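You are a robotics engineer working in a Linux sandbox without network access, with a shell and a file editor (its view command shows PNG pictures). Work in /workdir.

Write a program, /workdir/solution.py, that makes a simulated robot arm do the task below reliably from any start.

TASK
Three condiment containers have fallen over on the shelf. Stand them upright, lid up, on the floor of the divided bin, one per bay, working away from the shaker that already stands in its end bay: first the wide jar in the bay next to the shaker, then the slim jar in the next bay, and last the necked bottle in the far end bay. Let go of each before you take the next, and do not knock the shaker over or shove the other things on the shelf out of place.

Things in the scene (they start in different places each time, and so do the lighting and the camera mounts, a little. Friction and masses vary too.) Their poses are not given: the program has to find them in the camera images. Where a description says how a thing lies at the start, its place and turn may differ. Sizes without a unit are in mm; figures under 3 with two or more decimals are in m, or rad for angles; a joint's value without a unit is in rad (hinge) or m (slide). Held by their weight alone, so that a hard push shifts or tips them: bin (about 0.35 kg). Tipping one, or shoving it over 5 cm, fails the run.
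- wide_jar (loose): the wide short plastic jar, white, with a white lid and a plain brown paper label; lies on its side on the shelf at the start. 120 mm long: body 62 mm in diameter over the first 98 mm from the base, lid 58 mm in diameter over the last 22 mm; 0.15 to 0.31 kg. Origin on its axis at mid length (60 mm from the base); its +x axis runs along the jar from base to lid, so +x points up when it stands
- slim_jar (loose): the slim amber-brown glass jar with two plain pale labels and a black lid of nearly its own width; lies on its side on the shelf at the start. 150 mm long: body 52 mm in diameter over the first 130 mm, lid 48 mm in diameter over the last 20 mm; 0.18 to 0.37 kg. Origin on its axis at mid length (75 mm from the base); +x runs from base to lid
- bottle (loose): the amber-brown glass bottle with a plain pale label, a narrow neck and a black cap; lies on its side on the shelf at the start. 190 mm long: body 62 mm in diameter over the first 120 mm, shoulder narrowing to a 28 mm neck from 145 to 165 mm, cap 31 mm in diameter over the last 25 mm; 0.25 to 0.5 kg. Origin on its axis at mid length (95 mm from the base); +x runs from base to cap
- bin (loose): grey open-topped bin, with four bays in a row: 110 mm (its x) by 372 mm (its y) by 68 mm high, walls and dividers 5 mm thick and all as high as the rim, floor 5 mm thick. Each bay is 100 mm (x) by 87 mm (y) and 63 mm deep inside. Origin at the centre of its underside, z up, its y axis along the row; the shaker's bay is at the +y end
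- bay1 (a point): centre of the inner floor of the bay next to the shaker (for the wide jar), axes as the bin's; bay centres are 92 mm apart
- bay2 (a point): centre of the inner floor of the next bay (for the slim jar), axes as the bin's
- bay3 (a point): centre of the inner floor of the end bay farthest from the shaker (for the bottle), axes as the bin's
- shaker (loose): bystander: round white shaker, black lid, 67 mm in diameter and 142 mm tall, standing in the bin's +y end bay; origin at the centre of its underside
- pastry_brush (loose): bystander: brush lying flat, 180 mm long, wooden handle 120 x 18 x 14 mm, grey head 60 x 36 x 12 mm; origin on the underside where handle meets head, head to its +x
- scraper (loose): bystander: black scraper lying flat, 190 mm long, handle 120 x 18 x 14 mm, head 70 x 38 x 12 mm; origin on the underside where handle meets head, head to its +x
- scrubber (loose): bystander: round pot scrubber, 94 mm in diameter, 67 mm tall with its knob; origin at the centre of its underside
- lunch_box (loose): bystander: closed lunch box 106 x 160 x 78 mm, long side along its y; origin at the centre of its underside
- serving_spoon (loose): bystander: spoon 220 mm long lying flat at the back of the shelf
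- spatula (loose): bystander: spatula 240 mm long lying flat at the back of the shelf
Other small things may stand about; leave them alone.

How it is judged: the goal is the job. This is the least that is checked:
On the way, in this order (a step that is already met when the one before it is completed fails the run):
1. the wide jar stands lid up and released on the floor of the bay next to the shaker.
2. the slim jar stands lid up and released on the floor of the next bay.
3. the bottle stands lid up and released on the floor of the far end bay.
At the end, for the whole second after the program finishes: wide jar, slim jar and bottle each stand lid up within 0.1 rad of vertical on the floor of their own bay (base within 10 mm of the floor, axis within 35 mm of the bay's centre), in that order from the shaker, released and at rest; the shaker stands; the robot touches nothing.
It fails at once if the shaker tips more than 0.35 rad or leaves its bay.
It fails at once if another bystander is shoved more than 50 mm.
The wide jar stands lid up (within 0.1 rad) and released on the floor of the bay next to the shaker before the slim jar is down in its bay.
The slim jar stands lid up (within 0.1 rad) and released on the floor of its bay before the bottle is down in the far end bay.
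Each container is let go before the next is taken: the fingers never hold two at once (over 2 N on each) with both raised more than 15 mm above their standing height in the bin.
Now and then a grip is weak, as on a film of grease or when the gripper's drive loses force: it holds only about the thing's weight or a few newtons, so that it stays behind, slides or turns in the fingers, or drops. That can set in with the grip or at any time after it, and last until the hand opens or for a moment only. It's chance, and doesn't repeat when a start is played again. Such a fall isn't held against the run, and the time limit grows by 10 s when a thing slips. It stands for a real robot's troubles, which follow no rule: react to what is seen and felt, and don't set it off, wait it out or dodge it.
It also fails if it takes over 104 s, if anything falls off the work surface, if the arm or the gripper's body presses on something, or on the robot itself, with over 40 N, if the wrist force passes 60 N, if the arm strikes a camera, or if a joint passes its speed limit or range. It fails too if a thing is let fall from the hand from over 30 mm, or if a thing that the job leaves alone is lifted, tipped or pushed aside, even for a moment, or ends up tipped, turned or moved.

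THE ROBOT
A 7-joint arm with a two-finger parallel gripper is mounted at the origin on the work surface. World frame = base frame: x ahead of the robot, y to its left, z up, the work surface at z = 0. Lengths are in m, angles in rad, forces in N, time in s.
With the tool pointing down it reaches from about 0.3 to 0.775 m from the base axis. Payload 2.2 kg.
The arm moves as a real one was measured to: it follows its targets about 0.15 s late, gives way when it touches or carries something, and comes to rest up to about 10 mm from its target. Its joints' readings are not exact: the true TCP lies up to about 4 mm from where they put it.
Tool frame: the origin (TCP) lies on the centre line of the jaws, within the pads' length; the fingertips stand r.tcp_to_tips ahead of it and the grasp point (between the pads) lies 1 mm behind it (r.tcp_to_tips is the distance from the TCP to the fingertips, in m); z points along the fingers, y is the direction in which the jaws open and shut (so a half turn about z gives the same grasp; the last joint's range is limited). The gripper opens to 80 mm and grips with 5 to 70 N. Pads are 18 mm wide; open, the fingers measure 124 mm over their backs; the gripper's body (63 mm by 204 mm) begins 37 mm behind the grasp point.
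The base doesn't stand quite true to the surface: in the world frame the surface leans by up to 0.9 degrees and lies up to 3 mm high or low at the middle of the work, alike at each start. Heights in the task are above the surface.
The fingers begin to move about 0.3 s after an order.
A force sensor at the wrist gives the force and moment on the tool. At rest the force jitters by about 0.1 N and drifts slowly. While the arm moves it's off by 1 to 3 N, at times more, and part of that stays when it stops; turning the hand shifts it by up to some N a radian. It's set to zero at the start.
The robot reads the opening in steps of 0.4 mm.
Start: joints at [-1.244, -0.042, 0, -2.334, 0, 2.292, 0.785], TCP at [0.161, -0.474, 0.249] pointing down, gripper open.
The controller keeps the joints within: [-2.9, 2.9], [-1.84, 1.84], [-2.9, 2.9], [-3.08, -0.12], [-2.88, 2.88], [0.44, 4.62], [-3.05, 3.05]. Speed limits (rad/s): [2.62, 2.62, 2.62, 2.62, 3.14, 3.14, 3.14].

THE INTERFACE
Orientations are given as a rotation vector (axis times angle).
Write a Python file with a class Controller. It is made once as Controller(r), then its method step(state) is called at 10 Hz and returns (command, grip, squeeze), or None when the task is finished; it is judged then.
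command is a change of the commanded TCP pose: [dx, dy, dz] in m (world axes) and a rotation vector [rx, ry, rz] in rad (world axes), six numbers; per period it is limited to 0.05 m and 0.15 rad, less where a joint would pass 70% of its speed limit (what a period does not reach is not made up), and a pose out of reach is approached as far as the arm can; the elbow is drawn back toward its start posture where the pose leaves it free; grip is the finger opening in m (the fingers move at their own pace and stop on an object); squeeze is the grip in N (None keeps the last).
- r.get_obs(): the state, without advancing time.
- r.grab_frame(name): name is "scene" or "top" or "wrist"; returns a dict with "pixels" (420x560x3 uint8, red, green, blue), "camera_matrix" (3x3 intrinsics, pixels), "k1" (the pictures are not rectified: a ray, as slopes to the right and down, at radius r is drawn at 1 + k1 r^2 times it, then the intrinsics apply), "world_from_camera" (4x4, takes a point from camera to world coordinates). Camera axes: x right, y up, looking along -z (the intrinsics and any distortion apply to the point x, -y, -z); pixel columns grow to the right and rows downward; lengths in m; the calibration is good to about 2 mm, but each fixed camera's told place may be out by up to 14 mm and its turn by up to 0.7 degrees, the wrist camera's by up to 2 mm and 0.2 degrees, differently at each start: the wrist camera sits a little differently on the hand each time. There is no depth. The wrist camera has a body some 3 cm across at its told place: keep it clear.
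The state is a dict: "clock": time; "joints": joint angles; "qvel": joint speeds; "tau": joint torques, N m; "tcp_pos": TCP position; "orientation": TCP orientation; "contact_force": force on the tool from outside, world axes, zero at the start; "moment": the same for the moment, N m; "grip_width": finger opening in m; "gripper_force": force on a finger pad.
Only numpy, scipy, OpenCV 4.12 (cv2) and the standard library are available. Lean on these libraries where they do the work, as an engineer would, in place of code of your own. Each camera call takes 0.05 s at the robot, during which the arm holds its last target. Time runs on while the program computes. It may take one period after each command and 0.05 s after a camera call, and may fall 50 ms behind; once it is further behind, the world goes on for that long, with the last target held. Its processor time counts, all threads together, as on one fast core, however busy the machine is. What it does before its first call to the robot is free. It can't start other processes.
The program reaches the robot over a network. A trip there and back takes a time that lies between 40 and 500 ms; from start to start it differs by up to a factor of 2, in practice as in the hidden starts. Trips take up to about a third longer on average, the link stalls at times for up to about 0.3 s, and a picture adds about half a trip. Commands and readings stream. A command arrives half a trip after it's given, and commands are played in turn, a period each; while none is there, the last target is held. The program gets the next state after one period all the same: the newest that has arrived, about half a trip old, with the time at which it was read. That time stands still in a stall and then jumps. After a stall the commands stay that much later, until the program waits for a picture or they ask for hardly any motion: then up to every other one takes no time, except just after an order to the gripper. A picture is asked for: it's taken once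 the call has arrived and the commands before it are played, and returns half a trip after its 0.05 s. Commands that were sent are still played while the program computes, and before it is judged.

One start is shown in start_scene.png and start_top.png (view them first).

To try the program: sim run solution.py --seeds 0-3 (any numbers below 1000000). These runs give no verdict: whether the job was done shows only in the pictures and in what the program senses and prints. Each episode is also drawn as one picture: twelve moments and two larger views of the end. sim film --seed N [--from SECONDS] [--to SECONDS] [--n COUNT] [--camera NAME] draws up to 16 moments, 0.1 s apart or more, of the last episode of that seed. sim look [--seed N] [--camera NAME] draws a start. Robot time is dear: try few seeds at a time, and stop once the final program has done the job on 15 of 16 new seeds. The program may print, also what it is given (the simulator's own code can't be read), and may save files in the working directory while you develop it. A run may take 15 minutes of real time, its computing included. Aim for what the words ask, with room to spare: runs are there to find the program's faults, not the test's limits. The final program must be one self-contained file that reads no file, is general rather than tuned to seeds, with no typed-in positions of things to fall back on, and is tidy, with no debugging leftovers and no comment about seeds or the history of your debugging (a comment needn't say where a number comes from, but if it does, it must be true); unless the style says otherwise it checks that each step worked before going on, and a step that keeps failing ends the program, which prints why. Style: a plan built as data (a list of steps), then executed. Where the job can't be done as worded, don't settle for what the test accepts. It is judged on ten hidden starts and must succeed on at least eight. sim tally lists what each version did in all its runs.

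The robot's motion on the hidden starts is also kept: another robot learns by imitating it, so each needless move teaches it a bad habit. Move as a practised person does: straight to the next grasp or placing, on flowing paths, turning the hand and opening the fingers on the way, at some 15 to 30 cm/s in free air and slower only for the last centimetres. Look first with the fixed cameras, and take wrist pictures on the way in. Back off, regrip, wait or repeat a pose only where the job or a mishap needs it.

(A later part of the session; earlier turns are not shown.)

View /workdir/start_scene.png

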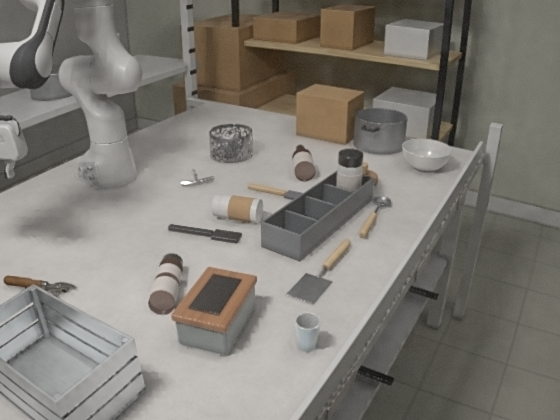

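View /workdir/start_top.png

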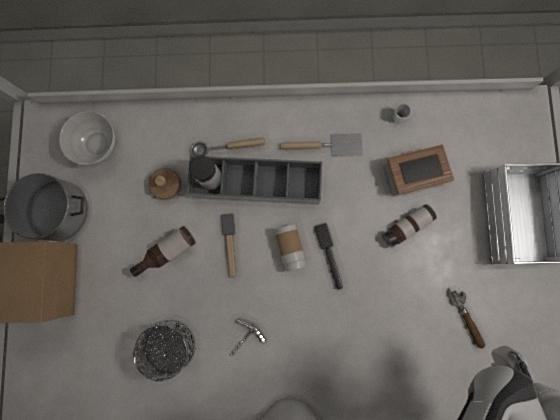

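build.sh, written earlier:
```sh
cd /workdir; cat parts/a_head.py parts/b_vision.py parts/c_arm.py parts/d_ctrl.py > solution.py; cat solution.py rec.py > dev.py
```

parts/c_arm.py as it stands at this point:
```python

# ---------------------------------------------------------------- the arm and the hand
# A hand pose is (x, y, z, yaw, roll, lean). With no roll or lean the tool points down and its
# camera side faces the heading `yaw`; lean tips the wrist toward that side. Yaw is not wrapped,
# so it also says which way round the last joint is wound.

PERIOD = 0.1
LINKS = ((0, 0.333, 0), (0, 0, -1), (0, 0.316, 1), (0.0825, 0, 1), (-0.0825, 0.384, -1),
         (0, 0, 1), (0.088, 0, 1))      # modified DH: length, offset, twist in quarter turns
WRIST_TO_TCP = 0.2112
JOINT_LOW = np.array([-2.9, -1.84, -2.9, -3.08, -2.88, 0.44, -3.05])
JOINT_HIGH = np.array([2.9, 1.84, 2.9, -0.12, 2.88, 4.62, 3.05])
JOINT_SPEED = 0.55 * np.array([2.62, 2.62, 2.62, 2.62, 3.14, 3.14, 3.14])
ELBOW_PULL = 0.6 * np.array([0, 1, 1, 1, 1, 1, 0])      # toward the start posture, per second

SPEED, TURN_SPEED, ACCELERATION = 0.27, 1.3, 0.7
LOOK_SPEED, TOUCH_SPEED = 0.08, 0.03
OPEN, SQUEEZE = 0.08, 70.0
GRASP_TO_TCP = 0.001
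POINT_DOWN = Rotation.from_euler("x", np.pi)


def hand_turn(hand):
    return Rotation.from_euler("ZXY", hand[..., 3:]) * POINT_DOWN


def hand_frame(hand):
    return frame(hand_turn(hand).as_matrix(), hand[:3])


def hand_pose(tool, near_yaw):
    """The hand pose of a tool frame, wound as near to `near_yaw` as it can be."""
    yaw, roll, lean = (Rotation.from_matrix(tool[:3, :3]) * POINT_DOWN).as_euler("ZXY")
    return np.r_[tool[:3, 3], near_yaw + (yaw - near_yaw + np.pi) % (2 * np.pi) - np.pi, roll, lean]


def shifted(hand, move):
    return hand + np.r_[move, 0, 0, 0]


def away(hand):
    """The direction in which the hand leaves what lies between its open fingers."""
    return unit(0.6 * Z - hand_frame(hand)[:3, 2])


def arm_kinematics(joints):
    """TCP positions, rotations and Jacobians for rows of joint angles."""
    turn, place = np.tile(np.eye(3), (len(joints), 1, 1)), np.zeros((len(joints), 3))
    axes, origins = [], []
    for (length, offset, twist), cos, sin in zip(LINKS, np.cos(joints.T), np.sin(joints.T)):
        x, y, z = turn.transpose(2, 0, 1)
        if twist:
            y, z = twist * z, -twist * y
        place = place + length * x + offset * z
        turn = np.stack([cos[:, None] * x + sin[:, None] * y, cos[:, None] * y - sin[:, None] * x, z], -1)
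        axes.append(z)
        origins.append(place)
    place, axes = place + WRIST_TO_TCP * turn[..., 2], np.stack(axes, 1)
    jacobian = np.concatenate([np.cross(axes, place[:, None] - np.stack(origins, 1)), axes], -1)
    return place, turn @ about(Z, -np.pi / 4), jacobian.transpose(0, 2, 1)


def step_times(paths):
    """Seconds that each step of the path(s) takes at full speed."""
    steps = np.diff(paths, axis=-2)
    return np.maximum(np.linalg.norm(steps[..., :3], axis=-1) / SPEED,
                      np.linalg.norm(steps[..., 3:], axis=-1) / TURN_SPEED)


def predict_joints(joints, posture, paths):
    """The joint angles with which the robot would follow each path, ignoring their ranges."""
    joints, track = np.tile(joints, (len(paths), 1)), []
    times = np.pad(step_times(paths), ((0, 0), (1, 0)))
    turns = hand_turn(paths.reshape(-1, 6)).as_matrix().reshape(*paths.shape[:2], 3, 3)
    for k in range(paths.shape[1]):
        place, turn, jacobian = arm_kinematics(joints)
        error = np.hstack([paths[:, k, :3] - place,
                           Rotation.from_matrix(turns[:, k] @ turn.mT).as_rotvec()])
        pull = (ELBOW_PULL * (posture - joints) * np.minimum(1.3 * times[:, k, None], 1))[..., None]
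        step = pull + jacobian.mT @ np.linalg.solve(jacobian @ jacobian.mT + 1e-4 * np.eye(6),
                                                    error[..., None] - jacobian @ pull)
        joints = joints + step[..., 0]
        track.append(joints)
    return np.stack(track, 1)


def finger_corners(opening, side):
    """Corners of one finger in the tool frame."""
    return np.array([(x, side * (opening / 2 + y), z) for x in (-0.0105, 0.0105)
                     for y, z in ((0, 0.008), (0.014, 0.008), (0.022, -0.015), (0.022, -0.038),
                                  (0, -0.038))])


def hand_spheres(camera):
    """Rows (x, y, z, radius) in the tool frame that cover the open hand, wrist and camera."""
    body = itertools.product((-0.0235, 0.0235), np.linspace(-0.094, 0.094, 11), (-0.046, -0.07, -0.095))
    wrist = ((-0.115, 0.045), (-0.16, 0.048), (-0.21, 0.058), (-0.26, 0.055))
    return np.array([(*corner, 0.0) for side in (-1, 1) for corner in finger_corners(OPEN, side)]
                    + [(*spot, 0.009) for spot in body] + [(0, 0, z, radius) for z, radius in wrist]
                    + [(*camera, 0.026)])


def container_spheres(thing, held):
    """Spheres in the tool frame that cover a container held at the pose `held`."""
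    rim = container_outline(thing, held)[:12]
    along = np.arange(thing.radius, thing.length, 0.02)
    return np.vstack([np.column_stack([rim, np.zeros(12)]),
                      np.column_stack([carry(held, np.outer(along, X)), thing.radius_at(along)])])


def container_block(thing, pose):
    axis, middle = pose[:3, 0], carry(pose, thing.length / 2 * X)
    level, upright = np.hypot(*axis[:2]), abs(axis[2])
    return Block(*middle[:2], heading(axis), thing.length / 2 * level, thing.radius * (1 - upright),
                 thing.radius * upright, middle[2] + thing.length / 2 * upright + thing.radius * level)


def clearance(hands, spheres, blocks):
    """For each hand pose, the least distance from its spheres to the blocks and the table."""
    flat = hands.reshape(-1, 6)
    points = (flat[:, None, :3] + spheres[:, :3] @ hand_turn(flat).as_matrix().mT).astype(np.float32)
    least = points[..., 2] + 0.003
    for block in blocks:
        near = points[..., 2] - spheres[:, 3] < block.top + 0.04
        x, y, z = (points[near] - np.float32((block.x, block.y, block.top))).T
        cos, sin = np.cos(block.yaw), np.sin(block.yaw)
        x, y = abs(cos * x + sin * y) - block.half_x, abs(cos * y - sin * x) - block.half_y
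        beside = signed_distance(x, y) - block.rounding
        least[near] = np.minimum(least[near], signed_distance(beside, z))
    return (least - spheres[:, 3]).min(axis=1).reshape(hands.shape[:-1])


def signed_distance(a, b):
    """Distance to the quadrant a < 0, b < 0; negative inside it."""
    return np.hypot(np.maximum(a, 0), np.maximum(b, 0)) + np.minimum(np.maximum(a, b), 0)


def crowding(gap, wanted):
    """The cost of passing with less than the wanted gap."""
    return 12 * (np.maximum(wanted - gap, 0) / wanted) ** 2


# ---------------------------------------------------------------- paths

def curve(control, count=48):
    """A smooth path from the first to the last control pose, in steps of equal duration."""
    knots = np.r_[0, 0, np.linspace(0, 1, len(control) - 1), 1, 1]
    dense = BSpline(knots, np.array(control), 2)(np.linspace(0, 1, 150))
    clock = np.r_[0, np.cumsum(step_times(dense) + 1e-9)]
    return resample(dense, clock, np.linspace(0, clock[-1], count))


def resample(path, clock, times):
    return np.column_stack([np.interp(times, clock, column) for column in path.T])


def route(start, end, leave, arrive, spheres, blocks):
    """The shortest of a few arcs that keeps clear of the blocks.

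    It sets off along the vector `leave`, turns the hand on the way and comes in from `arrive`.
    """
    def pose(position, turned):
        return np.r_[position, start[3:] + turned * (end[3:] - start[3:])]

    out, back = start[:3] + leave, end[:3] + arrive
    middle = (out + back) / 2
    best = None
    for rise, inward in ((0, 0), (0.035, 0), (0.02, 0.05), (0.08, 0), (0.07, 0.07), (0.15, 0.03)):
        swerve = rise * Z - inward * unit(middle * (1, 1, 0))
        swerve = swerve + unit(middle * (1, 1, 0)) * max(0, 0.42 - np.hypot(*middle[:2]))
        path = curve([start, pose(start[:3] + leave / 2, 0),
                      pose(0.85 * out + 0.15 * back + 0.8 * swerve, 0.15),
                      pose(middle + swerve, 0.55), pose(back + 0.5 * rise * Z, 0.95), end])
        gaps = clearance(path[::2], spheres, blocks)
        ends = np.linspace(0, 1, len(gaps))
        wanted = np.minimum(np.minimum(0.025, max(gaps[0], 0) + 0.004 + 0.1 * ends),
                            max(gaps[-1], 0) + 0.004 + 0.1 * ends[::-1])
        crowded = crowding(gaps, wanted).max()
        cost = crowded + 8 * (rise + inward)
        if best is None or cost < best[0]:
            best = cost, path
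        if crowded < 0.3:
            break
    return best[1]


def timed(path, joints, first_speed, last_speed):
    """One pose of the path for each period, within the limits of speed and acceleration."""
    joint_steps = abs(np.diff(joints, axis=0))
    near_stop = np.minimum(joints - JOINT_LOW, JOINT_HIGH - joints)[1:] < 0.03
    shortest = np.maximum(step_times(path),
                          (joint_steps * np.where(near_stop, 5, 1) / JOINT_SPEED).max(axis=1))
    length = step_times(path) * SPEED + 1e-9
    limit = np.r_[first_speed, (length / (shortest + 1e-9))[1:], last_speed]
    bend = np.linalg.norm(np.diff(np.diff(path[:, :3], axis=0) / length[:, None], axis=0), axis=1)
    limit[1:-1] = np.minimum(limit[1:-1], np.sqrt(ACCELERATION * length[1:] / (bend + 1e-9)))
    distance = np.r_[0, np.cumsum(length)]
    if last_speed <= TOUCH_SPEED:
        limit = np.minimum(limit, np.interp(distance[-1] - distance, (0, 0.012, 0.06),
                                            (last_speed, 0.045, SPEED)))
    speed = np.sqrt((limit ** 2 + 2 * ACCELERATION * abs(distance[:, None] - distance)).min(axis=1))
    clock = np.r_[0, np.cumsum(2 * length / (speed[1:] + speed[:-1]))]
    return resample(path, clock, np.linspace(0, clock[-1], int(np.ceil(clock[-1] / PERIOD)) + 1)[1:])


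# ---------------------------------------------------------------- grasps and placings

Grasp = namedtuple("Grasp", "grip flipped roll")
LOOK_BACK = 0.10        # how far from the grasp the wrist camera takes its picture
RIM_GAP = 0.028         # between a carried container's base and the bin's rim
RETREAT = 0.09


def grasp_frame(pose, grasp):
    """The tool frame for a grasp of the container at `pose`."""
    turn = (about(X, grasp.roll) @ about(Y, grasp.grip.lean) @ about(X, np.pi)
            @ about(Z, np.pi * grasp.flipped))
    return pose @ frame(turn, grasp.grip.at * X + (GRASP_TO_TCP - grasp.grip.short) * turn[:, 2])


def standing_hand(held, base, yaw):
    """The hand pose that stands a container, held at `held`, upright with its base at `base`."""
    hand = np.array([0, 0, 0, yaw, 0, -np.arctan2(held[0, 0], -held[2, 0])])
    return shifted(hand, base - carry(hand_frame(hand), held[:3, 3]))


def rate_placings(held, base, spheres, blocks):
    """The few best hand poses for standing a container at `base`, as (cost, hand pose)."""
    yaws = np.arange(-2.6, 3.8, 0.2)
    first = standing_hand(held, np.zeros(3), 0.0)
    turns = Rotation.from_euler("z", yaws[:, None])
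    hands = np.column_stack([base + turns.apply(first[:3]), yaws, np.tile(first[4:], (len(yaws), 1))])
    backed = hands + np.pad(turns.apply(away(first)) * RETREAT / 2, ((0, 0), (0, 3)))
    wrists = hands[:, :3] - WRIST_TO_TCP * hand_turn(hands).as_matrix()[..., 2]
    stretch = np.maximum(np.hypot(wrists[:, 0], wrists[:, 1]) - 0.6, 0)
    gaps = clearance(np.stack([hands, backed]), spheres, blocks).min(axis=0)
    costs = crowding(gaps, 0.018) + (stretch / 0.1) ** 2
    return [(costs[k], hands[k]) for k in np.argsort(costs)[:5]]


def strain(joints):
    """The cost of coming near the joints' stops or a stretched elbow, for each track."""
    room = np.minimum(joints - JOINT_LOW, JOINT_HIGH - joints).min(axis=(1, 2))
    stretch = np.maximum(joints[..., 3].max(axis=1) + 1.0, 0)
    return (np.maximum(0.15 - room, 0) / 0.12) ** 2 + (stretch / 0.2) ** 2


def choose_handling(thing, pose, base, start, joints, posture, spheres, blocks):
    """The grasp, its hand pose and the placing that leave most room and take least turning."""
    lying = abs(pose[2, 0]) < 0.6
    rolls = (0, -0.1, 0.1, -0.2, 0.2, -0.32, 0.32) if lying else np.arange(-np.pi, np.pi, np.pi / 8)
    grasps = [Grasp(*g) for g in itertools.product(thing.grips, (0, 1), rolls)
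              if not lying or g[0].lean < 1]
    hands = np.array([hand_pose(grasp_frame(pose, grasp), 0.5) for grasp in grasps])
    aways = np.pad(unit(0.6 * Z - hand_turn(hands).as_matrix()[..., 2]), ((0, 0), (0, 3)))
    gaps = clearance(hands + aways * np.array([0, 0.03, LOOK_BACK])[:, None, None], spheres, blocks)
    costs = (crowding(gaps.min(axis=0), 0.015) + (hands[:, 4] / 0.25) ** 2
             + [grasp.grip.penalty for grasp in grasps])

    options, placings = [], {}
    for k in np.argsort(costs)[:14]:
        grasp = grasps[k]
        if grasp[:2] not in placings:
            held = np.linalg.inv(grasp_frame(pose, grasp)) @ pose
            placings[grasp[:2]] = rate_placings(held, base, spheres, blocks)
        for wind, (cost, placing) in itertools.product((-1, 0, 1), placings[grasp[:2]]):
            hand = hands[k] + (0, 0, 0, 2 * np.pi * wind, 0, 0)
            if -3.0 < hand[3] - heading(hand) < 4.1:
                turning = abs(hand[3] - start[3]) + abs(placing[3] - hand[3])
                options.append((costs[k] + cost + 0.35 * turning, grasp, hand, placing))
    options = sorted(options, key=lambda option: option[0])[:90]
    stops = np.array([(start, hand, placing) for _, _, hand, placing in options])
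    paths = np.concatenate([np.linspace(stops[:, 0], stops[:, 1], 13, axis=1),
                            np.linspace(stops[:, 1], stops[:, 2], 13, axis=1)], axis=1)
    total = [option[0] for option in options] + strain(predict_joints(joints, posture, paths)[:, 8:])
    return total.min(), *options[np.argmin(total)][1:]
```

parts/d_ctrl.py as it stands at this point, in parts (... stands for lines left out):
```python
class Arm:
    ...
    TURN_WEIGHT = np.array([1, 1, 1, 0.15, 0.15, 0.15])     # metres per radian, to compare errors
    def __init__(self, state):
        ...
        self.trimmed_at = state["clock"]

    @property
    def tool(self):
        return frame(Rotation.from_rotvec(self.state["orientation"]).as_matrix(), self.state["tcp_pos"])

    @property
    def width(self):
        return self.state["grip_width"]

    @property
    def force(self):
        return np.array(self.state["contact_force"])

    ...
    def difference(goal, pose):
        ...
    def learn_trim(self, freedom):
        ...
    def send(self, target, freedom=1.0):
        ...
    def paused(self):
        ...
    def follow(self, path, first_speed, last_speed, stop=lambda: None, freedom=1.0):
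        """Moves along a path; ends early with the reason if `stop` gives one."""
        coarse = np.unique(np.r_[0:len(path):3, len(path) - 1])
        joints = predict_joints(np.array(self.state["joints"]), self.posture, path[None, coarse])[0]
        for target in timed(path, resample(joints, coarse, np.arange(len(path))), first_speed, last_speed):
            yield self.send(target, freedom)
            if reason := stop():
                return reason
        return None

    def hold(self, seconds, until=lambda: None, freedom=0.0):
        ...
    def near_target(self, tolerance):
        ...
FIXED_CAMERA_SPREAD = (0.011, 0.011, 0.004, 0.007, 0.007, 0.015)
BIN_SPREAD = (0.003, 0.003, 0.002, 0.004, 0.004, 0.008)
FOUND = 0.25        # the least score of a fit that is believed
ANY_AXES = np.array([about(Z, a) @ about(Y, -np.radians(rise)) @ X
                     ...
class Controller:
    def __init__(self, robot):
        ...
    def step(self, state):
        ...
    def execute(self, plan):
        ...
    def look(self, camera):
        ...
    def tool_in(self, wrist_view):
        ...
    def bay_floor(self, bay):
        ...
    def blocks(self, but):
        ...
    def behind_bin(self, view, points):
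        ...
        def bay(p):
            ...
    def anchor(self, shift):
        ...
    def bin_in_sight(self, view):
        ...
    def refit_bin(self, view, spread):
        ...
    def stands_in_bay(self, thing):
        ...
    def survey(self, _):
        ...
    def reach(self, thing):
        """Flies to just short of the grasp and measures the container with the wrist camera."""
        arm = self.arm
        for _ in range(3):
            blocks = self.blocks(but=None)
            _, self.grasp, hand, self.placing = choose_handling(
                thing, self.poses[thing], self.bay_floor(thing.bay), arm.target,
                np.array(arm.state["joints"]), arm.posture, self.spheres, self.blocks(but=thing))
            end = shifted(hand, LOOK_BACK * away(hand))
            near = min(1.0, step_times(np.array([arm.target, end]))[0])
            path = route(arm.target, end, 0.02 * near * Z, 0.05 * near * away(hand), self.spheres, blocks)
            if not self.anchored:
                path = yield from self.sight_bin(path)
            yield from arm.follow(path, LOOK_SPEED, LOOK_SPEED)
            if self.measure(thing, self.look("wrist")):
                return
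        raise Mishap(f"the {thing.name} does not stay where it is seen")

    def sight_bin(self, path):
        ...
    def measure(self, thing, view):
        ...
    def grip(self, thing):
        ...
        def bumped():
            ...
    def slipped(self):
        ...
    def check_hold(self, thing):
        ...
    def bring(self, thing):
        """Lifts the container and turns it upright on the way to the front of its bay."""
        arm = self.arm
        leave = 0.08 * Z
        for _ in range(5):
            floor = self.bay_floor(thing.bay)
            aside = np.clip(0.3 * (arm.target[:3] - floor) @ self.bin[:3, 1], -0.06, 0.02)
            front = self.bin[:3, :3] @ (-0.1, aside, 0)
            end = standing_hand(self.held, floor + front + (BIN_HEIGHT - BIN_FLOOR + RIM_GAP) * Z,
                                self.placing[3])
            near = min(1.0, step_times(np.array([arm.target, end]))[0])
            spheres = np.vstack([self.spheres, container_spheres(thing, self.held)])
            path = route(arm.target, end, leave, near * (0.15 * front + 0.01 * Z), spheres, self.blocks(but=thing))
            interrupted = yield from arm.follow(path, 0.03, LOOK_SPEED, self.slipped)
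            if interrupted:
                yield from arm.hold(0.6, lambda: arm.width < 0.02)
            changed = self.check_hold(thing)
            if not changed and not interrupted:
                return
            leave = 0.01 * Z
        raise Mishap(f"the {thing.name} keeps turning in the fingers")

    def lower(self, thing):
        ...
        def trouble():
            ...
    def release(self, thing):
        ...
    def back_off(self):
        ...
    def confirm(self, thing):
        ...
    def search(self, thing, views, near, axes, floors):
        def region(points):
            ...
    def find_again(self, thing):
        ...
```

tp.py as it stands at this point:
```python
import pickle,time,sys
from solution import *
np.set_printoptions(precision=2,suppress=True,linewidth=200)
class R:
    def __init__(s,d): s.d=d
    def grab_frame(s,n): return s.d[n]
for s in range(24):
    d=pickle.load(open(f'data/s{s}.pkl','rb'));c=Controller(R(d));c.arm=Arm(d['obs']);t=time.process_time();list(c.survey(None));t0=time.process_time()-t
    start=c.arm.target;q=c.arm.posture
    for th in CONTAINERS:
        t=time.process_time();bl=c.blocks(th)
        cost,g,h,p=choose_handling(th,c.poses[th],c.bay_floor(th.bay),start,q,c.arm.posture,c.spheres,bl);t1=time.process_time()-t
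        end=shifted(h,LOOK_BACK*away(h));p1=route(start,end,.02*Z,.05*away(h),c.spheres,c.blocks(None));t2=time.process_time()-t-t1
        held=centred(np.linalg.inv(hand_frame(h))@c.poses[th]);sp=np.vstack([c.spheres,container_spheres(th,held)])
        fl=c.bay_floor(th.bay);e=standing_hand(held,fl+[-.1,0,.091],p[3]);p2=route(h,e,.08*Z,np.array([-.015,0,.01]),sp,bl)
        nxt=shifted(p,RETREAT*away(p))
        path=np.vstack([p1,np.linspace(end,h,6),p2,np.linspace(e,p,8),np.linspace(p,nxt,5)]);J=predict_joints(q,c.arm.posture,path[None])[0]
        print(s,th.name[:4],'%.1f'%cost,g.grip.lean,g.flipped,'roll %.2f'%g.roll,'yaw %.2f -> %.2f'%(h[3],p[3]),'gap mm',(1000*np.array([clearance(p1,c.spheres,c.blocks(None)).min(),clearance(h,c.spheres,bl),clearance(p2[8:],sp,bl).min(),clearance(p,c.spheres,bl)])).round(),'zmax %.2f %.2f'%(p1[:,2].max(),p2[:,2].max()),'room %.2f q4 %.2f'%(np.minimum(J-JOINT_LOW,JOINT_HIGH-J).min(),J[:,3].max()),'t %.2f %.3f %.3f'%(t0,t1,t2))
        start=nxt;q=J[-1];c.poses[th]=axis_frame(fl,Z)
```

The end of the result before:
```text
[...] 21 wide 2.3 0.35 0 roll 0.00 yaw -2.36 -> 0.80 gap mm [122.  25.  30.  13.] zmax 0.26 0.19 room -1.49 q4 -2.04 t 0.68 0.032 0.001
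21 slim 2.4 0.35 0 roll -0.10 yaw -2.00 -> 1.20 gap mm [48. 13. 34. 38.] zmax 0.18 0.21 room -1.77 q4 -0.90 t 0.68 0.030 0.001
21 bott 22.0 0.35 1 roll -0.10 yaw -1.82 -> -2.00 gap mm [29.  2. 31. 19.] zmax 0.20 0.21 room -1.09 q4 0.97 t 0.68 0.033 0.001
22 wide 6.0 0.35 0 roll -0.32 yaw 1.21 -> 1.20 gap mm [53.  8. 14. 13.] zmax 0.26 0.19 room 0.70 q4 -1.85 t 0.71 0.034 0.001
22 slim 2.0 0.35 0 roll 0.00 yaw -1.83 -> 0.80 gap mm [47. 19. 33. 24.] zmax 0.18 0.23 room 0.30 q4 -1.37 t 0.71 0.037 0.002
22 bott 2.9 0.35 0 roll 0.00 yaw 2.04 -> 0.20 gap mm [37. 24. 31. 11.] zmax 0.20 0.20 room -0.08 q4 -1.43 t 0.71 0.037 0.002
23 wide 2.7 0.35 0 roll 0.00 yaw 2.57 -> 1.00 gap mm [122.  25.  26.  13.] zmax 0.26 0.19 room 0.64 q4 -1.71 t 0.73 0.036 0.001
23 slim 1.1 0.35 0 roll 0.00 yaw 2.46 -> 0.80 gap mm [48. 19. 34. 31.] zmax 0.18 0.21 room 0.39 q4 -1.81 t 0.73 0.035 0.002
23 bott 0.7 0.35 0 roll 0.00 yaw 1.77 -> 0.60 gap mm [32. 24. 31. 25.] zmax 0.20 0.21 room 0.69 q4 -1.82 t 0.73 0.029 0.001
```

```bash
cd /workdir; sed -e 's/range(24)/(3,)/' -e 's/^        start=nxt/        print(np.hstack([path,J])[::4]);break\n        start=nxt/' tp.py > tp2.py; python3 tp2.py
```

```text
3 wide 2.5 0.35 0 roll 0.10 yaw -2.15 -> 0.80 gap mm [117.  19.  12.  13.] zmax 0.26 0.19 room -1.63 q4 -1.85 t 1.05 0.034 0.002
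[[ 0.16 -0.47  0.25 -1.24 -0.    0.   -1.24 -0.04  0.   -2.34  0.    2.29  0.79]
 [ 0.22 -0.44  0.26 -1.31  0.01  0.03 -1.18 -0.07  0.07 -2.33  0.02  2.24  0.97]
 [ 0.27 -0.39  0.25 -1.39  0.02  0.06 -1.11 -0.08  0.13 -2.36  0.06  2.23  1.16]
 [ 0.31 -0.33  0.25 -1.48  0.03  0.09 -1.03 -0.13  0.18 -2.43  0.13  2.24  1.34]
 [ 0.34 -0.27  0.24 -1.58  0.04  0.13 -0.94 -0.18  0.23 -2.51  0.21  2.26  1.51]
 [ 0.36 -0.2   0.23 -1.67  0.05  0.17 -0.84 -0.24  0.27 -2.6   0.32  2.3   1.66]
 [ 0.38 -0.13  0.22 -1.75  0.06  0.2  -0.71 -0.3   0.32 -2.68  0.43  2.36  1.82]
 [ 0.38 -0.06  0.21 -1.83  0.06  0.23 -0.56 -0.34  0.36 -2.76  0.54  2.43  1.97]
 [ 0.38  0.01  0.21 -1.89  0.07  0.25 -0.4  -0.36  0.41 -2.81  0.65  2.52  2.14]
 [ 0.38  0.08  0.2  -1.96  0.08  0.28 -0.23 -0.34  0.47 -2.83  0.73  2.64  2.33]
 [ 0.38  0.15  0.19 -2.02  0.09  0.3  -0.08 -0.25  0.53 -2.81  0.78  2.79  2.54]
 [ 0.38  0.22  0.16 -2.1   0.09  0.33  0.02 -0.08  0.6  -2.75  0.72  2.99  2.79]
 [ 0.39  0.25  0.13 -2.15  0.1   0.35  0.15  0.12  0.48 -2.72  0.35  3.19  3.19]
 [ 0.4   0.27  0.05 -2.15  0.1   0.35  0.33  0.42  0.28 -2.62  0.25  3.39  3.24]
 [ 0.41  0.27  0.06 -2.12  0.1   0.33  0.33  0.38  0.27 -2.61  0.2   3.32  3.24]
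 [ 0.42  0.24  0.11 -1.87  0.09  0.2   0.19  0.22  0.31 -2.58  0.07  2.99  3.07]
 [ 0.44  0.22  0.12 -1.61  0.08  0.06  0.19  0.17  0.25 -2.52 -0.07  2.78  2.9 ]
 [ 0.45  0.19  0.13 -1.35  0.07 -0.08  0.22  0.15  0.19 -2.47 -0.26  2.67  2.77]
 [ 0.46  0.17  0.14 -1.09  0.06 -0.22  0.24  0.14  0.13 -2.46 -0.48  2.64  2.67]
 [ 0.48  0.15  0.15 -0.83  0.06 -0.35  0.26  0.12  0.05 -2.48 -0.76  2.69  2.62]
 [ 0.49  0.12  0.16 -0.57  0.05 -0.49  0.25  0.11 -0.04 -2.5  -1.14  2.8   2.64]
 [ 0.51  0.09  0.16 -0.31  0.04 -0.63  0.22  0.13 -0.12 -2.45 -1.72  2.95  2.87]
 [ 0.52  0.06  0.17 -0.05  0.03 -0.77  0.03  0.17  0.02 -2.31 -2.65  3.03  3.53]
 [ 0.54  0.03  0.18  0.21  0.02 -0.91 -0.33  0.16  0.4  -2.34 -3.54  2.89  4.19]
 [ 0.56 -0.    0.19  0.47  0.01 -1.05 -0.48  0.17  0.41 -2.39 -4.08  2.59  4.44]
 [ 0.58 -0.02  0.19  0.73  0.   -1.19 -0.53  0.27  0.3  -2.31 -4.44  2.28  4.5 ]
 [ 0.62 -0.03  0.16  0.8   0.   -1.22 -0.45  0.44  0.22 -2.16 -4.49  2.21  4.48]
 [ 0.67 -0.03  0.11  0.8   0.   -1.22 -0.29  0.66  0.07 -1.92 -4.46  2.19  4.49]
 [ 0.67 -0.05  0.13  0.8   0.   -1.22 -0.19  0.61 -0.09 -1.95 -4.45  2.1   4.54]]
```

```bash
cd /workdir; python3 - <<'E'
c=open('parts/c_arm.py').read()
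c=c.replace("joints, track = np.tile(joints, (len(paths), 1)), []","joints, track = np.broadcast_to(joints, (len(paths), 7)), []")
i=c.index('def curve');j=c.index('def timed')
c=c[:i]+'''def spline(control, count):
    """Points on the smooth curve that follows control poses (given along the first axis)."""
    knots = np.r_[0, 0, np.linspace(0, 1, len(control) - 1), 1, 1]
    return BSpline(knots, np.array(control), 2)(np.linspace(0, 1, count))


def curve(control, count=48):
    """A smooth path from the first to the last control pose, in steps of equal duration."""
    dense = spline(control, 150)
    clock = np.r_[0, np.cumsum(step_times(dense) + 1e-9)]
    return resample(dense, clock, np.linspace(0, clock[-1], count))


def resample(path, clock, times):
    return np.column_stack([np.interp(times, clock, column) for column in path.T])


def arc(start, end, leave, arrive, upright, rise=0.0, inward=0.0):
    """Control poses of a flight that sets off along `leave` and comes in from `arrive`.

    Yaw and lean change together, or, if `upright`, the hand yaws while it points most nearly
    down: that keeps the wrist from winding up where tool and forearm would line up.
    """
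    out, back = start[:3] + leave, end[:3] + arrive
    middle = (out + back) / 2
    radius = np.hypot(*middle[:2])
    swerve = rise * Z + middle * (1, 1, 0) / radius * (max(0.0, 0.46 - radius) - inward)
    places = [start[:3], start[:3] + leave / 2, 0.85 * out + 0.15 * back + 0.8 * swerve,
              middle + swerve, back + 0.5 * rise * Z, end[:3]]
    yawed = leant = (0, 0, 0.15, 0.55, 0.95, 1)
    if upright and abs(start[5]) > abs(end[5]):
        yawed, leant = (0, 0, 0.0, 0.45, 0.97, 1), (0, 0, 0.7, 0.85, 0.95, 1)
    elif upright:
        yawed, leant = (0, 0, 0.25, 0.9, 1, 1), (0, 0, 0.2, 0.3, 0.9, 1)
    return np.hstack([places, start[3:] + np.column_stack([yawed, yawed, leant]) * (end - start)[3:]])


def strain(joints):
    """The cost of each track of joint angles: its travel, and coming near the joints' stops."""
    room = np.minimum(joints - JOINT_LOW, JOINT_HIGH - joints).min(axis=1)
    stretch = np.maximum(joints[..., 3].max(axis=1) + 1.0, 0)
    wound = np.maximum(abs(joints[..., 4]).max(axis=1) - 1.5, 0)
    travel = np.linalg.norm(np.diff(joints, axis=1), axis=2).sum(axis=1)
    return ((np.maximum(0.15 - room.min(axis=1), 0) / 0.12) ** 2 + (stretch / 0.2) ** 2
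            + (wound / 0.3) ** 2 + 0.4 * travel)


def rate_flights(flights, joints, posture):
    """For each (start, end, leave, arrive): its cost, whether to fly upright, its last joints."""
    controls = np.array([arc(*flight, upright) for flight in flights for upright in (False, True)])
    starts = np.repeat(np.broadcast_to(joints, (len(flights), 7)), 2, axis=0)
    tracks = predict_joints(starts, posture, spline(controls.swapaxes(0, 1), 24).swapaxes(0, 1))
    costs = strain(tracks).reshape(-1, 2) + (0.0, 0.2)
    upright = costs.argmin(axis=1)
    return costs.min(axis=1), upright, tracks[2 * np.arange(len(flights)) + upright, -1]


def route(flight, joints, posture, spheres, blocks):
    """The flattest of a few arcs for a flight that keeps clear of the blocks."""
    upright = rate_flights([flight], joints, posture)[1][0]
    rated = []
    for rise, inward in ((0, 0), (0.035, 0), (0.02, 0.05), (0.08, 0), (0.07, 0.07), (0.15, 0.03)):
        path = curve(arc(*flight, upright, rise, inward))
        gaps = clearance(path, spheres, blocks)
        leeway = 0.002 + 0.1 * np.linspace(0, 1, len(gaps))
        wanted = np.minimum(max(gaps[0], 0) + leeway, max(gaps[-1], 0) + leeway[::-1]).clip(max=0.025)
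        crowded = crowding(gaps, wanted).max()
        rated.append((crowded + 8 * (rise + inward), path))
        if crowded < 0.3:
            break
    return min(rated, key=lambda option: option[0])[1]


'''+c[j:]
i=c.index('def strain(joints):\n    """The cost of coming near');j=c.index('def choose_handling')
c=c[:i]+c[j:]
i=c.index('    options, placings = [], {}')
c=c[:i]+'''    picks = [(k, hands[k] + (0, 0, 0, 2 * np.pi * wind, 0, 0))
             for k in np.argsort(costs)[:16] for wind in (-1, 0, 1)]
    picks = [(k, hand) for k, hand in picks if -3.0 < hand[3] - heading(hand) < 4.1]
    reaching, _, arrivals = rate_flights([(start, hand, 0.02 * Z, 1.5 * LOOK_BACK * aways[k, :3])
                                          for k, hand in picks], joints, posture)
    reaching += [costs[k] for k, _ in picks]

    options, placings = [], {}
    for n in np.argsort(reaching)[:10]:
        grasp, hand = grasps[picks[n][0]], picks[n][1]
        if grasp[:2] not in placings:
            held = np.linalg.inv(grasp_frame(pose, grasp)) @ pose
            placings[grasp[:2]] = rate_placings(held, base, spheres, blocks)
        options += [(reaching[n] + cost, grasp, hand, placing, arrivals[n])
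                    for cost, placing in placings[grasp[:2]]]
    carrying = rate_flights([(hand, placing, LIFT * Z, 0.1 * (Z - X)) for _, _, hand, placing, _ in options],
                            np.array([option[4] for option in options]), posture)[0]
    total = carrying + [option[0] for option in options]
    return total.min(), *options[np.argmin(total)][1:4]

'''
c=c.replace("+ [grasp.grip.penalty for grasp in grasps])","+ [grasp.grip.penalty + 2.5 * grasp.flipped for grasp in grasps])")
c=c.replace("RETREAT = 0.09","LIFT, RETREAT = 0.08, 0.09")
open('parts/c_arm.py','w').write(c)
d=open('parts/d_ctrl.py').read()
d=d.replace('''    @property
    def width(self):''','''    @property
    def joints(self):
        return np.array(self.state["joints"])

    @property
    def width(self):''')
d=d.replace('np.array(self.state["joints"]), self.posture','self.joints, self.posture').replace('np.array(arm.state["joints"])','arm.joints')
d=d.replace("route(arm.target, end, 0.02 * near * Z, 0.05 * near * away(hand), self.spheres, blocks)","route((arm.target, end, 0.02 * near * Z, 0.05 * near * away(hand)),\n                         arm.joints, arm.posture, self.spheres, blocks)")
d=d.replace("route(arm.target, end, leave, near * (0.15 * front + 0.01 * Z), spheres, self.blocks(but=thing))","route((arm.target, end, leave, near * (0.15 * front + 0.01 * Z)),\n                         arm.joints, arm.posture, spheres, self.blocks(but=thing))").replace("leave = 0.08 * Z","leave = LIFT * Z")
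open('parts/d_ctrl.py','w').write(d)
t=open('tp.py').read()
t=t.replace("route(start,end,.02*Z,.05*away(h),","route((start,end,.02*Z,.05*away(h)),q,c.arm.posture,").replace("p2=route(h,e,.08*Z,np.array([-.015,0,.01]),","q1=predict_joints(q,c.arm.posture,np.vstack([p1,np.linspace(end,h,6)])[None])[0,-1];p2=route((h,e,.08*Z,np.array([-.015,0,.01])),q1,c.arm.posture,").replace("'room %.2f q4 %.2f'%(","'q5 %.1f'%abs(J[:,4]).max(),'room %.2f q4 %.2f'%(")
open('tp.py','w').write(t)
E
sh build.sh; OMP_NUM_THREADS=1 python3 tp.py
```

```text
0 wide 2.9 0.35 0 roll 0.00 yaw 0.81 -> 1.00 gap mm [102.  20.  23.  13.] zmax 0.26 0.19 q5 1.4 room 0.74 q4 -1.81 t 0.85 0.043 0.008
0 slim 2.6 0.35 0 roll 0.00 yaw 1.47 -> 1.00 gap mm [48. 19. 34. 38.] zmax 0.18 0.21 q5 1.4 room 0.71 q4 -1.76 t 0.85 0.045 0.009
0 bott 3.8 0.35 0 roll 0.00 yaw 1.21 -> 1.00 gap mm [31. 23. 31. 15.] zmax 0.20 0.20 q5 1.3 room 0.72 q4 -1.60 t 0.85 0.054 0.009
1 wide 3.8 0.35 0 roll 0.00 yaw 0.84 -> 1.60 gap mm [43. 25. 31. 13.] zmax 0.26 0.21 q5 1.2 room 0.62 q4 -1.57 t 0.73 0.048 0.009
1 slim 2.7 0.35 0 roll -0.10 yaw 2.18 -> 1.40 gap mm [48. 13. 15. 38.] zmax 0.18 0.21 q5 1.1 room 0.36 q4 -1.78 t 0.73 0.049 0.009
1 bott 2.9 0.35 0 roll 0.10 yaw 1.99 -> 1.00 gap mm [25. 17. 31. 28.] zmax 0.20 0.20 q5 1.4 room 0.46 q4 -1.85 t 0.73 0.045 0.010
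2 wide 4.5 0.35 0 roll -0.20 yaw 1.67 -> 1.00 gap mm [43. 12. 21. 13.] zmax 0.26 0.19 q5 1.3 room 0.59 q4 -1.86 t 0.72 0.049 0.009
2 slim 4.7 0.35 0 roll 0.00 yaw -2.72 -> 1.00 gap mm [48. 19. 34. 38.] zmax 0.18 0.21 q5 1.4 room 0.76 q4 -1.82 t 0.72 0.051 0.009
2 bott 11.8 0.35 1 roll -0.32 yaw 4.31 -> -2.00 gap mm [28.  7. 31. 19.] zmax 0.20 0.21 q5 1.3 room 0.64 q4 -1.23 t 0.72 0.048 0.009
3 wide 5.3 0.35 0 roll 0.00 yaw -2.15 -> 1.00 gap mm [122.  25.  20.  13.] zmax 0.26 0.19 q5 1.5 room 0.22 q4 -1.75 t 0.69 0.054 0.010
3 slim 2.4 0.35 0 roll 0.00 yaw 1.67 -> 0.80 gap mm [48. 19. 32. 28.] zmax 0.18 0.21 q5 1.5 room 0.73 q4 -1.79 t 0.69 0.050 0.009
3 bott 5.9 0.35 0 roll -0.20 yaw 1.63 -> 0.60 gap mm [35. 13. 31. 10.] zmax 0.20 0.20 q5 1.6 room 0.69 q4 -1.74 t 0.69 0.051 0.009
4 wide 4.2 0.35 0 roll 0.00 yaw -1.27 -> 1.20 gap mm [53. 25. 28. 13.] zmax 0.26 0.19 q5 1.2 room 0.65 q4 -1.77 t 0.65 0.045 0.009
4 slim 4.7 0.35 0 roll 0.00 yaw -1.67 -> 1.00 gap mm [48. 13. 34. 37.] zmax 0.18 0.21 q5 1.4 room 0.61 q4 -1.79 t 0.65 0.044 0.009
4 bott 4.4 0.35 0 roll -0.10 yaw 2.22 -> 0.80 gap mm [50. 18. 32. 11.] zmax 0.20 0.20 q5 1.4 room 0.53 q4 -1.75 t 0.65 0.044 0.008
5 wide 3.4 0.35 0 roll 0.00 yaw 2.08 -> 1.20 gap mm [122.  25.  32.  13.] zmax 0.26 0.19 q5 1.5 room 0.63 q4 -1.74 t 0.64 0.045 0.008
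5 slim 4.3 0.35 0 roll 0.00 yaw -1.67 -> 1.00 gap mm [48. 19. 34. 38.] zmax 0.18 0.21 q5 1.6 room 0.66 q4 -1.84 t 0.64 0.047 0.009
5 bott 2.3 0.35 0 roll 0.00 yaw 1.13 -> 0.80 gap mm [50. 24. 32. 28.] zmax 0.20 0.20 q5 1.6 room 0.82 q4 -1.85 t 0.64 0.044 0.008
6 wide 4.3 0.35 0 roll 0.00 yaw -2.93 -> 1.40 gap mm [122.  25.  21.  13.] zmax 0.26 0.19 q5 1.3 room 0.52 q4 -1.89 t 0.65 0.043 0.008
6 slim 3.0 0.35 0 roll -0.10 yaw 3.80 -> 1.20 gap mm [24. 13. 26. 38.] zmax 0.18 0.23 q5 1.5 room -0.26 q4 -1.92 t 0.65 0.041 0.008
6 bott 2.9 0.35 0 roll 0.00 yaw 2.03 -> 1.00 gap mm [29. 19. 31. 28.] zmax 0.20 0.20 q5 1.4 room 0.50 q4 -1.90 t 0.65 0.042 0.008
7 wide 4.6 0.35 0 roll 0.00 yaw -2.47 -> 1.20 gap mm [122.  25.  31.  13.] zmax 0.26 0.19 q5 1.4 room 0.53 q4 -1.75 t 0.68 0.045 0.008
7 slim 16.7 0.6 0 roll -0.32 yaw 1.99 -> 1.00 gap mm [26.  1. 19. 37.] zmax 0.18 0.22 q5 1.4 room 0.78 q4 -1.85 t 0.68 0.043 0.008
7 bott 2.1 0.35 0 roll 0.00 yaw 1.24 -> 1.00 gap mm [52. 15. 31. 28.] zmax 0.21 0.20 q5 1.4 room 0.91 q4 -1.74 t 0.68 0.041 0.008
8 wide 3.4 0.35 0 roll 0.00 yaw 1.93 -> 1.40 gap mm [112.  25.  32.  13.] zmax 0.26 0.19 q5 1.3 room 0.63 q4 -1.82 t 0.66 0.039 0.008
8 slim 2.5 0.35 0 roll 0.00 yaw 2.65 -> 1.20 gap mm [48. 19. 17. 38.] zmax 0.18 0.21 q5 1.3 room 0.40 q4 -1.83 t 0.66 0.040 0.008
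8 bott 2.7 0.35 0 roll 0.10 yaw 1.57 -> 1.00 gap mm [29. 15. 31. 28.] zmax 0.20 0.20 q5 1.4 room 0.62 q4 -1.83 t 0.66 0.040 0.008
9 wide 3.0 0.35 0 roll 0.00 yaw 1.18 -> 1.40 gap mm [101.  24.  26.  13.] zmax 0.26 0.19 q5 1.1 room 0.70 q4 -1.82 t 0.62 0.042 0.008
9 slim 5.2 0.35 0 roll 0.10 yaw -1.87 -> 1.20 gap mm [48. 12. 34. 38.] zmax 0.18 0.21 q5 1.3 room 0.52 q4 -1.83 t 0.62 0.045 0.008
9 bott 4.6 0.35 0 roll -0.10 yaw 1.90 -> 1.40 gap mm [31. 17. 24. 15.] zmax 0.20 0.20 q5 1.1 room 0.66 q4 -1.31 t 0.62 0.044 0.008
10 wide 3.4 0.35 0 roll 0.00 yaw 2.63 -> 1.20 gap mm [122.  25.  32.  13.] zmax 0.26 0.19 q5 1.4 room 0.59 q4 -1.83 t 0.68 0.045 0.009
10 slim 3.6 0.35 0 roll 0.00 yaw -1.08 -> 1.00 gap mm [48. 19. 25. 38.] zmax 0.18 0.21 q5 1.5 room 0.64 q4 -1.91 t 0.68 0.047 0.009
10 bott 2.8 0.35 0 roll 0.10 yaw 2.14 -> 1.00 gap mm [31. 18. 31. 28.] zmax 0.20 0.20 q5 1.4 room 0.55 q4 -1.79 t 0.68 0.044 0.008
11 wide 3.0 0.35 0 roll 0.10 yaw -1.72 -> 0.80 gap mm [110.  20.  14.  13.] zmax 0.26 0.19 q5 1.4 room 0.34 q4 -1.83 t 0.64 0.041 0.009
11 slim 23.1 0.35 1 roll -0.32 yaw -1.39 -> 3.40 gap mm [48.  2. 15.  9.] zmax 0.18 0.22 q5 3.0 room -0.12 q4 -2.12 t 0.64 0.043 0.008
11 bott 25.3 0.35 0 roll 0.00 yaw 0.99 -> 1.00 gap mm [50. 24. 31. 28.] zmax 0.20 0.20 q5 2.8 room 0.04 q4 -1.79 t 0.64 0.043 0.008
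12 wide 3.8 0.35 0 roll 0.00 yaw 3.47 -> 1.00 gap mm [122.  24.  31.  13.] zmax 0.26 0.20 q5 1.7 room 0.50 q4 -1.73 t 0.63 0.039 0.007
12 slim 4.3 0.35 0 roll -0.10 yaw 3.00 -> 1.00 gap mm [48. 11. 34. 38.] zmax 0.18 0.21 q5 2.1 room -1.15 q4 -1.74 t 0.63 0.041 0.008
12 bott 25.4 0.35 0 roll -0.32 yaw 1.02 -> 0.80 gap mm [50. -5. 23. 28.] zmax 0.20 0.20 q5 1.5 room 0.77 q4 -1.76 t 0.63 0.041 0.008
13 wide 4.0 0.35 0 roll 0.00 yaw -1.86 -> 1.20 gap mm [122.  25.  32.  13.] zmax 0.26 0.19 q5 1.6 room 0.57 q4 -1.82 t 0.65 0.043 0.008
13 slim 4.7 0.35 0 roll 0.10 yaw 2.90 -> 1.20 gap mm [48.  9. 34. 38.] zmax 0.18 0.21 q5 1.5 room 0.59 q4 -1.84 t 0.65 0.045 0.010
13 bott 3.0 0.35 0 roll 0.00 yaw 1.52 -> 1.20 gap mm [30. 24. 32. 28.] zmax 0.20 0.21 q5 1.4 room 0.71 q4 -1.67 t 0.65 0.043 0.008
14 wide 9.1 0.35 0 roll -0.20 yaw 1.28 -> 1.00 gap mm [67.  5. 31. 13.] zmax 0.26 0.21 q5 1.6 room 0.63 q4 -1.78 t 0.66 0.043 0.008
14 slim 5.5 0.35 0 roll 0.00 yaw -3.10 -> 1.00 gap mm [48. 19. 34. 32.] zmax 0.18 0.21 q5 1.5 room 0.52 q4 -1.75 t 0.66 0.043 0.008
14 bott 6.2 0.35 0 roll -0.20 yaw 1.27 -> 0.80 gap mm [34.  8. 27. 26.] zmax 0.20 0.20 q5 1.5 room 0.74 q4 -1.71 t 0.66 0.041 0.008
15 wide 4.5 0.35 0 roll 0.00 yaw -1.57 -> 0.80 gap mm [93. 25. 26. 13.] zmax 0.26 0.19 q5 0.4 room 0.29 q4 -1.94 t 0.62 0.043 0.008
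15 slim 9.6 0.35 0 roll 0.20 yaw -1.34 -> 0.60 gap mm [48.  5. 19. 20.] zmax 0.18 0.21 q5 0.9 room 0.31 q4 -1.87 t 0.62 0.044 0.008
15 bott 2.8 0.35 0 roll 0.00 yaw 2.16 -> 0.80 gap mm [41. 24. 31. 28.] zmax 0.20 0.20 q5 1.4 room 0.45 q4 -1.73 t 0.62 0.041 0.007
16 wide 4.3 0.35 0 roll 0.00 yaw 4.04 -> 1.20 gap mm [122.  24.  32.  13.] zmax 0.26 0.19 q5 1.6 room -0.74 q4 -1.73 t 0.60 0.045 0.008
16 slim 3.4 0.35 0 roll 0.00 yaw -0.99 -> 0.60 gap mm [48. 19. 34. 18.] zmax 0.18 0.21 q5 1.4 room 0.27 q4 -1.73 t 0.60 0.043 0.008
16 bott 23.8 0.35 0 roll -0.20 yaw 1.09 -> 0.80 gap mm [50. 13. 32. 28.] zmax 0.20 0.20 q5 2.6 room 0.20 q4 -1.14 t 0.60 0.043 0.008
17 wide 3.5 0.35 0 roll 0.10 yaw 2.24 -> 1.20 gap mm [65. 19. 32. 13.] zmax 0.26 0.19 q5 1.4 room 0.53 q4 -1.89 t 0.63 0.043 0.008
17 slim 2.9 0.35 0 roll 0.00 yaw 2.77 -> 1.20 gap mm [23. 19. 34. 38.] zmax 0.18 0.21 q5 1.3 room 0.67 q4 -1.83 t 0.63 0.043 0.008
17 bott 2.1 0.35 0 roll 0.00 yaw 1.15 -> 1.00 gap mm [50. 14. 31. 28.] zmax 0.20 0.20 q5 1.3 room 0.85 q4 -1.83 t 0.63 0.043 0.008
18 wide 4.3 0.35 0 roll 0.10 yaw 4.38 -> 1.20 gap mm [73. 19. 32. 13.] zmax 0.26 0.23 q5 1.6 room -0.00 q4 -1.71 t 0.61 0.047 0.009
18 slim 2.3 0.35 0 roll 0.00 yaw 1.21 -> 1.00 gap mm [48. 19. 15. 38.] zmax 0.18 0.21 q5 1.6 room 0.80 q4 -1.84 t 0.61 0.045 0.008
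18 bott 2.8 0.35 0 roll 0.00 yaw 1.80 -> 1.00 gap mm [32. 13. 26. 28.] zmax 0.20 0.20 q5 1.5 room 0.79 q4 -1.77 t 0.61 0.045 0.008
19 wide 3.5 0.35 0 roll 0.00 yaw 2.65 -> 1.20 gap mm [122.  25.  32.  13.] zmax 0.26 0.21 q5 1.5 room 0.56 q4 -1.73 t 0.72 0.042 0.008
19 slim 3.1 0.35 0 roll -0.10 yaw 3.93 -> 1.00 gap mm [39. 13. 21. 38.] zmax 0.18 0.21 q5 1.6 room 0.04 q4 -1.81 t 0.72 0.054 0.012
19 bott 2.7 0.35 0 roll 0.10 yaw 2.00 -> 1.00 gap mm [41. 18. 31. 19.] zmax 0.20 0.20 q5 1.5 room 0.63 q4 -1.73 t 0.72 0.046 0.008
20 wide 3.5 0.35 0 roll 0.00 yaw 2.03 -> 1.20 gap mm [122.  25.  31.  13.] zmax 0.26 0.19 q5 1.2 room 0.59 q4 -1.77 t 0.75 0.045 0.009
20 slim 4.5 0.35 0 roll 0.00 yaw -1.90 -> 1.00 gap mm [48. 19. 34. 36.] zmax 0.18 0.21 q5 1.4 room 0.58 q4 -1.80 t 0.75 0.046 0.009
20 bott 3.3 0.35 0 roll 0.00 yaw 1.33 -> 0.80 gap mm [31. 24. 32. 17.] zmax 0.20 0.21 q5 1.5 room 0.63 q4 -1.72 t 0.75 0.044 0.008
21 wide 3.8 0.35 0 roll 0.00 yaw -2.36 -> 1.20 gap mm [122.  25.  32.  13.] zmax 0.26 0.19 q5 1.4 room 0.57 q4 -1.89 t 0.64 0.047 0.008
21 slim 5.0 0.35 0 roll 0.00 yaw -2.00 -> 1.20 gap mm [48. 19. 34. 38.] zmax 0.18 0.21 q5 1.4 room 0.51 q4 -1.86 t 0.64 0.045 0.009
21 bott 7.4 0.35 0 roll 0.00 yaw 1.32 -> 1.00 gap mm [31.  6. 26. 28.] zmax 0.20 0.21 q5 1.4 room 0.66 q4 -1.57 t 0.64 0.046 0.008
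22 wide 7.6 0.35 0 roll -0.32 yaw 1.21 -> 1.20 gap mm [53.  8. 14. 13.] zmax 0.26 0.19 q5 1.2 room 0.70 q4 -1.85 t 0.68 0.046 0.008
22 slim 4.0 0.35 0 roll 0.10 yaw 4.45 -> 1.00 gap mm [22. 13. 34. 35.] zmax 0.18 0.23 q5 1.5 room -0.70 q4 -1.72 t 0.68 0.049 0.009
22 bott 3.6 0.35 0 roll 0.10 yaw 2.04 -> 1.20 gap mm [30. 18. 31. 18.] zmax 0.20 0.20 q5 1.4 room 0.61 q4 -1.46 t 0.68 0.044 0.009
23 wide 3.5 0.35 0 roll 0.00 yaw 2.57 -> 1.00 gap mm [122.  25.  26.  13.] zmax 0.26 0.19 q5 1.6 room 0.64 q4 -1.71 t 0.67 0.043 0.008
23 slim 3.4 0.35 0 roll 0.10 yaw 2.46 -> 1.00 gap mm [48. 13. 34. 38.] zmax 0.18 0.21 q5 1.5 room 0.45 q4 -1.72 t 0.67 0.043 0.008
23 bott 3.3 0.35 0 roll 0.00 yaw 1.77 -> 0.80 gap mm [31. 24. 31. 14.] zmax 0.20 0.20 q5 1.6 room 0.71 q4 -1.74 t 0.67 0.042 0.009
```

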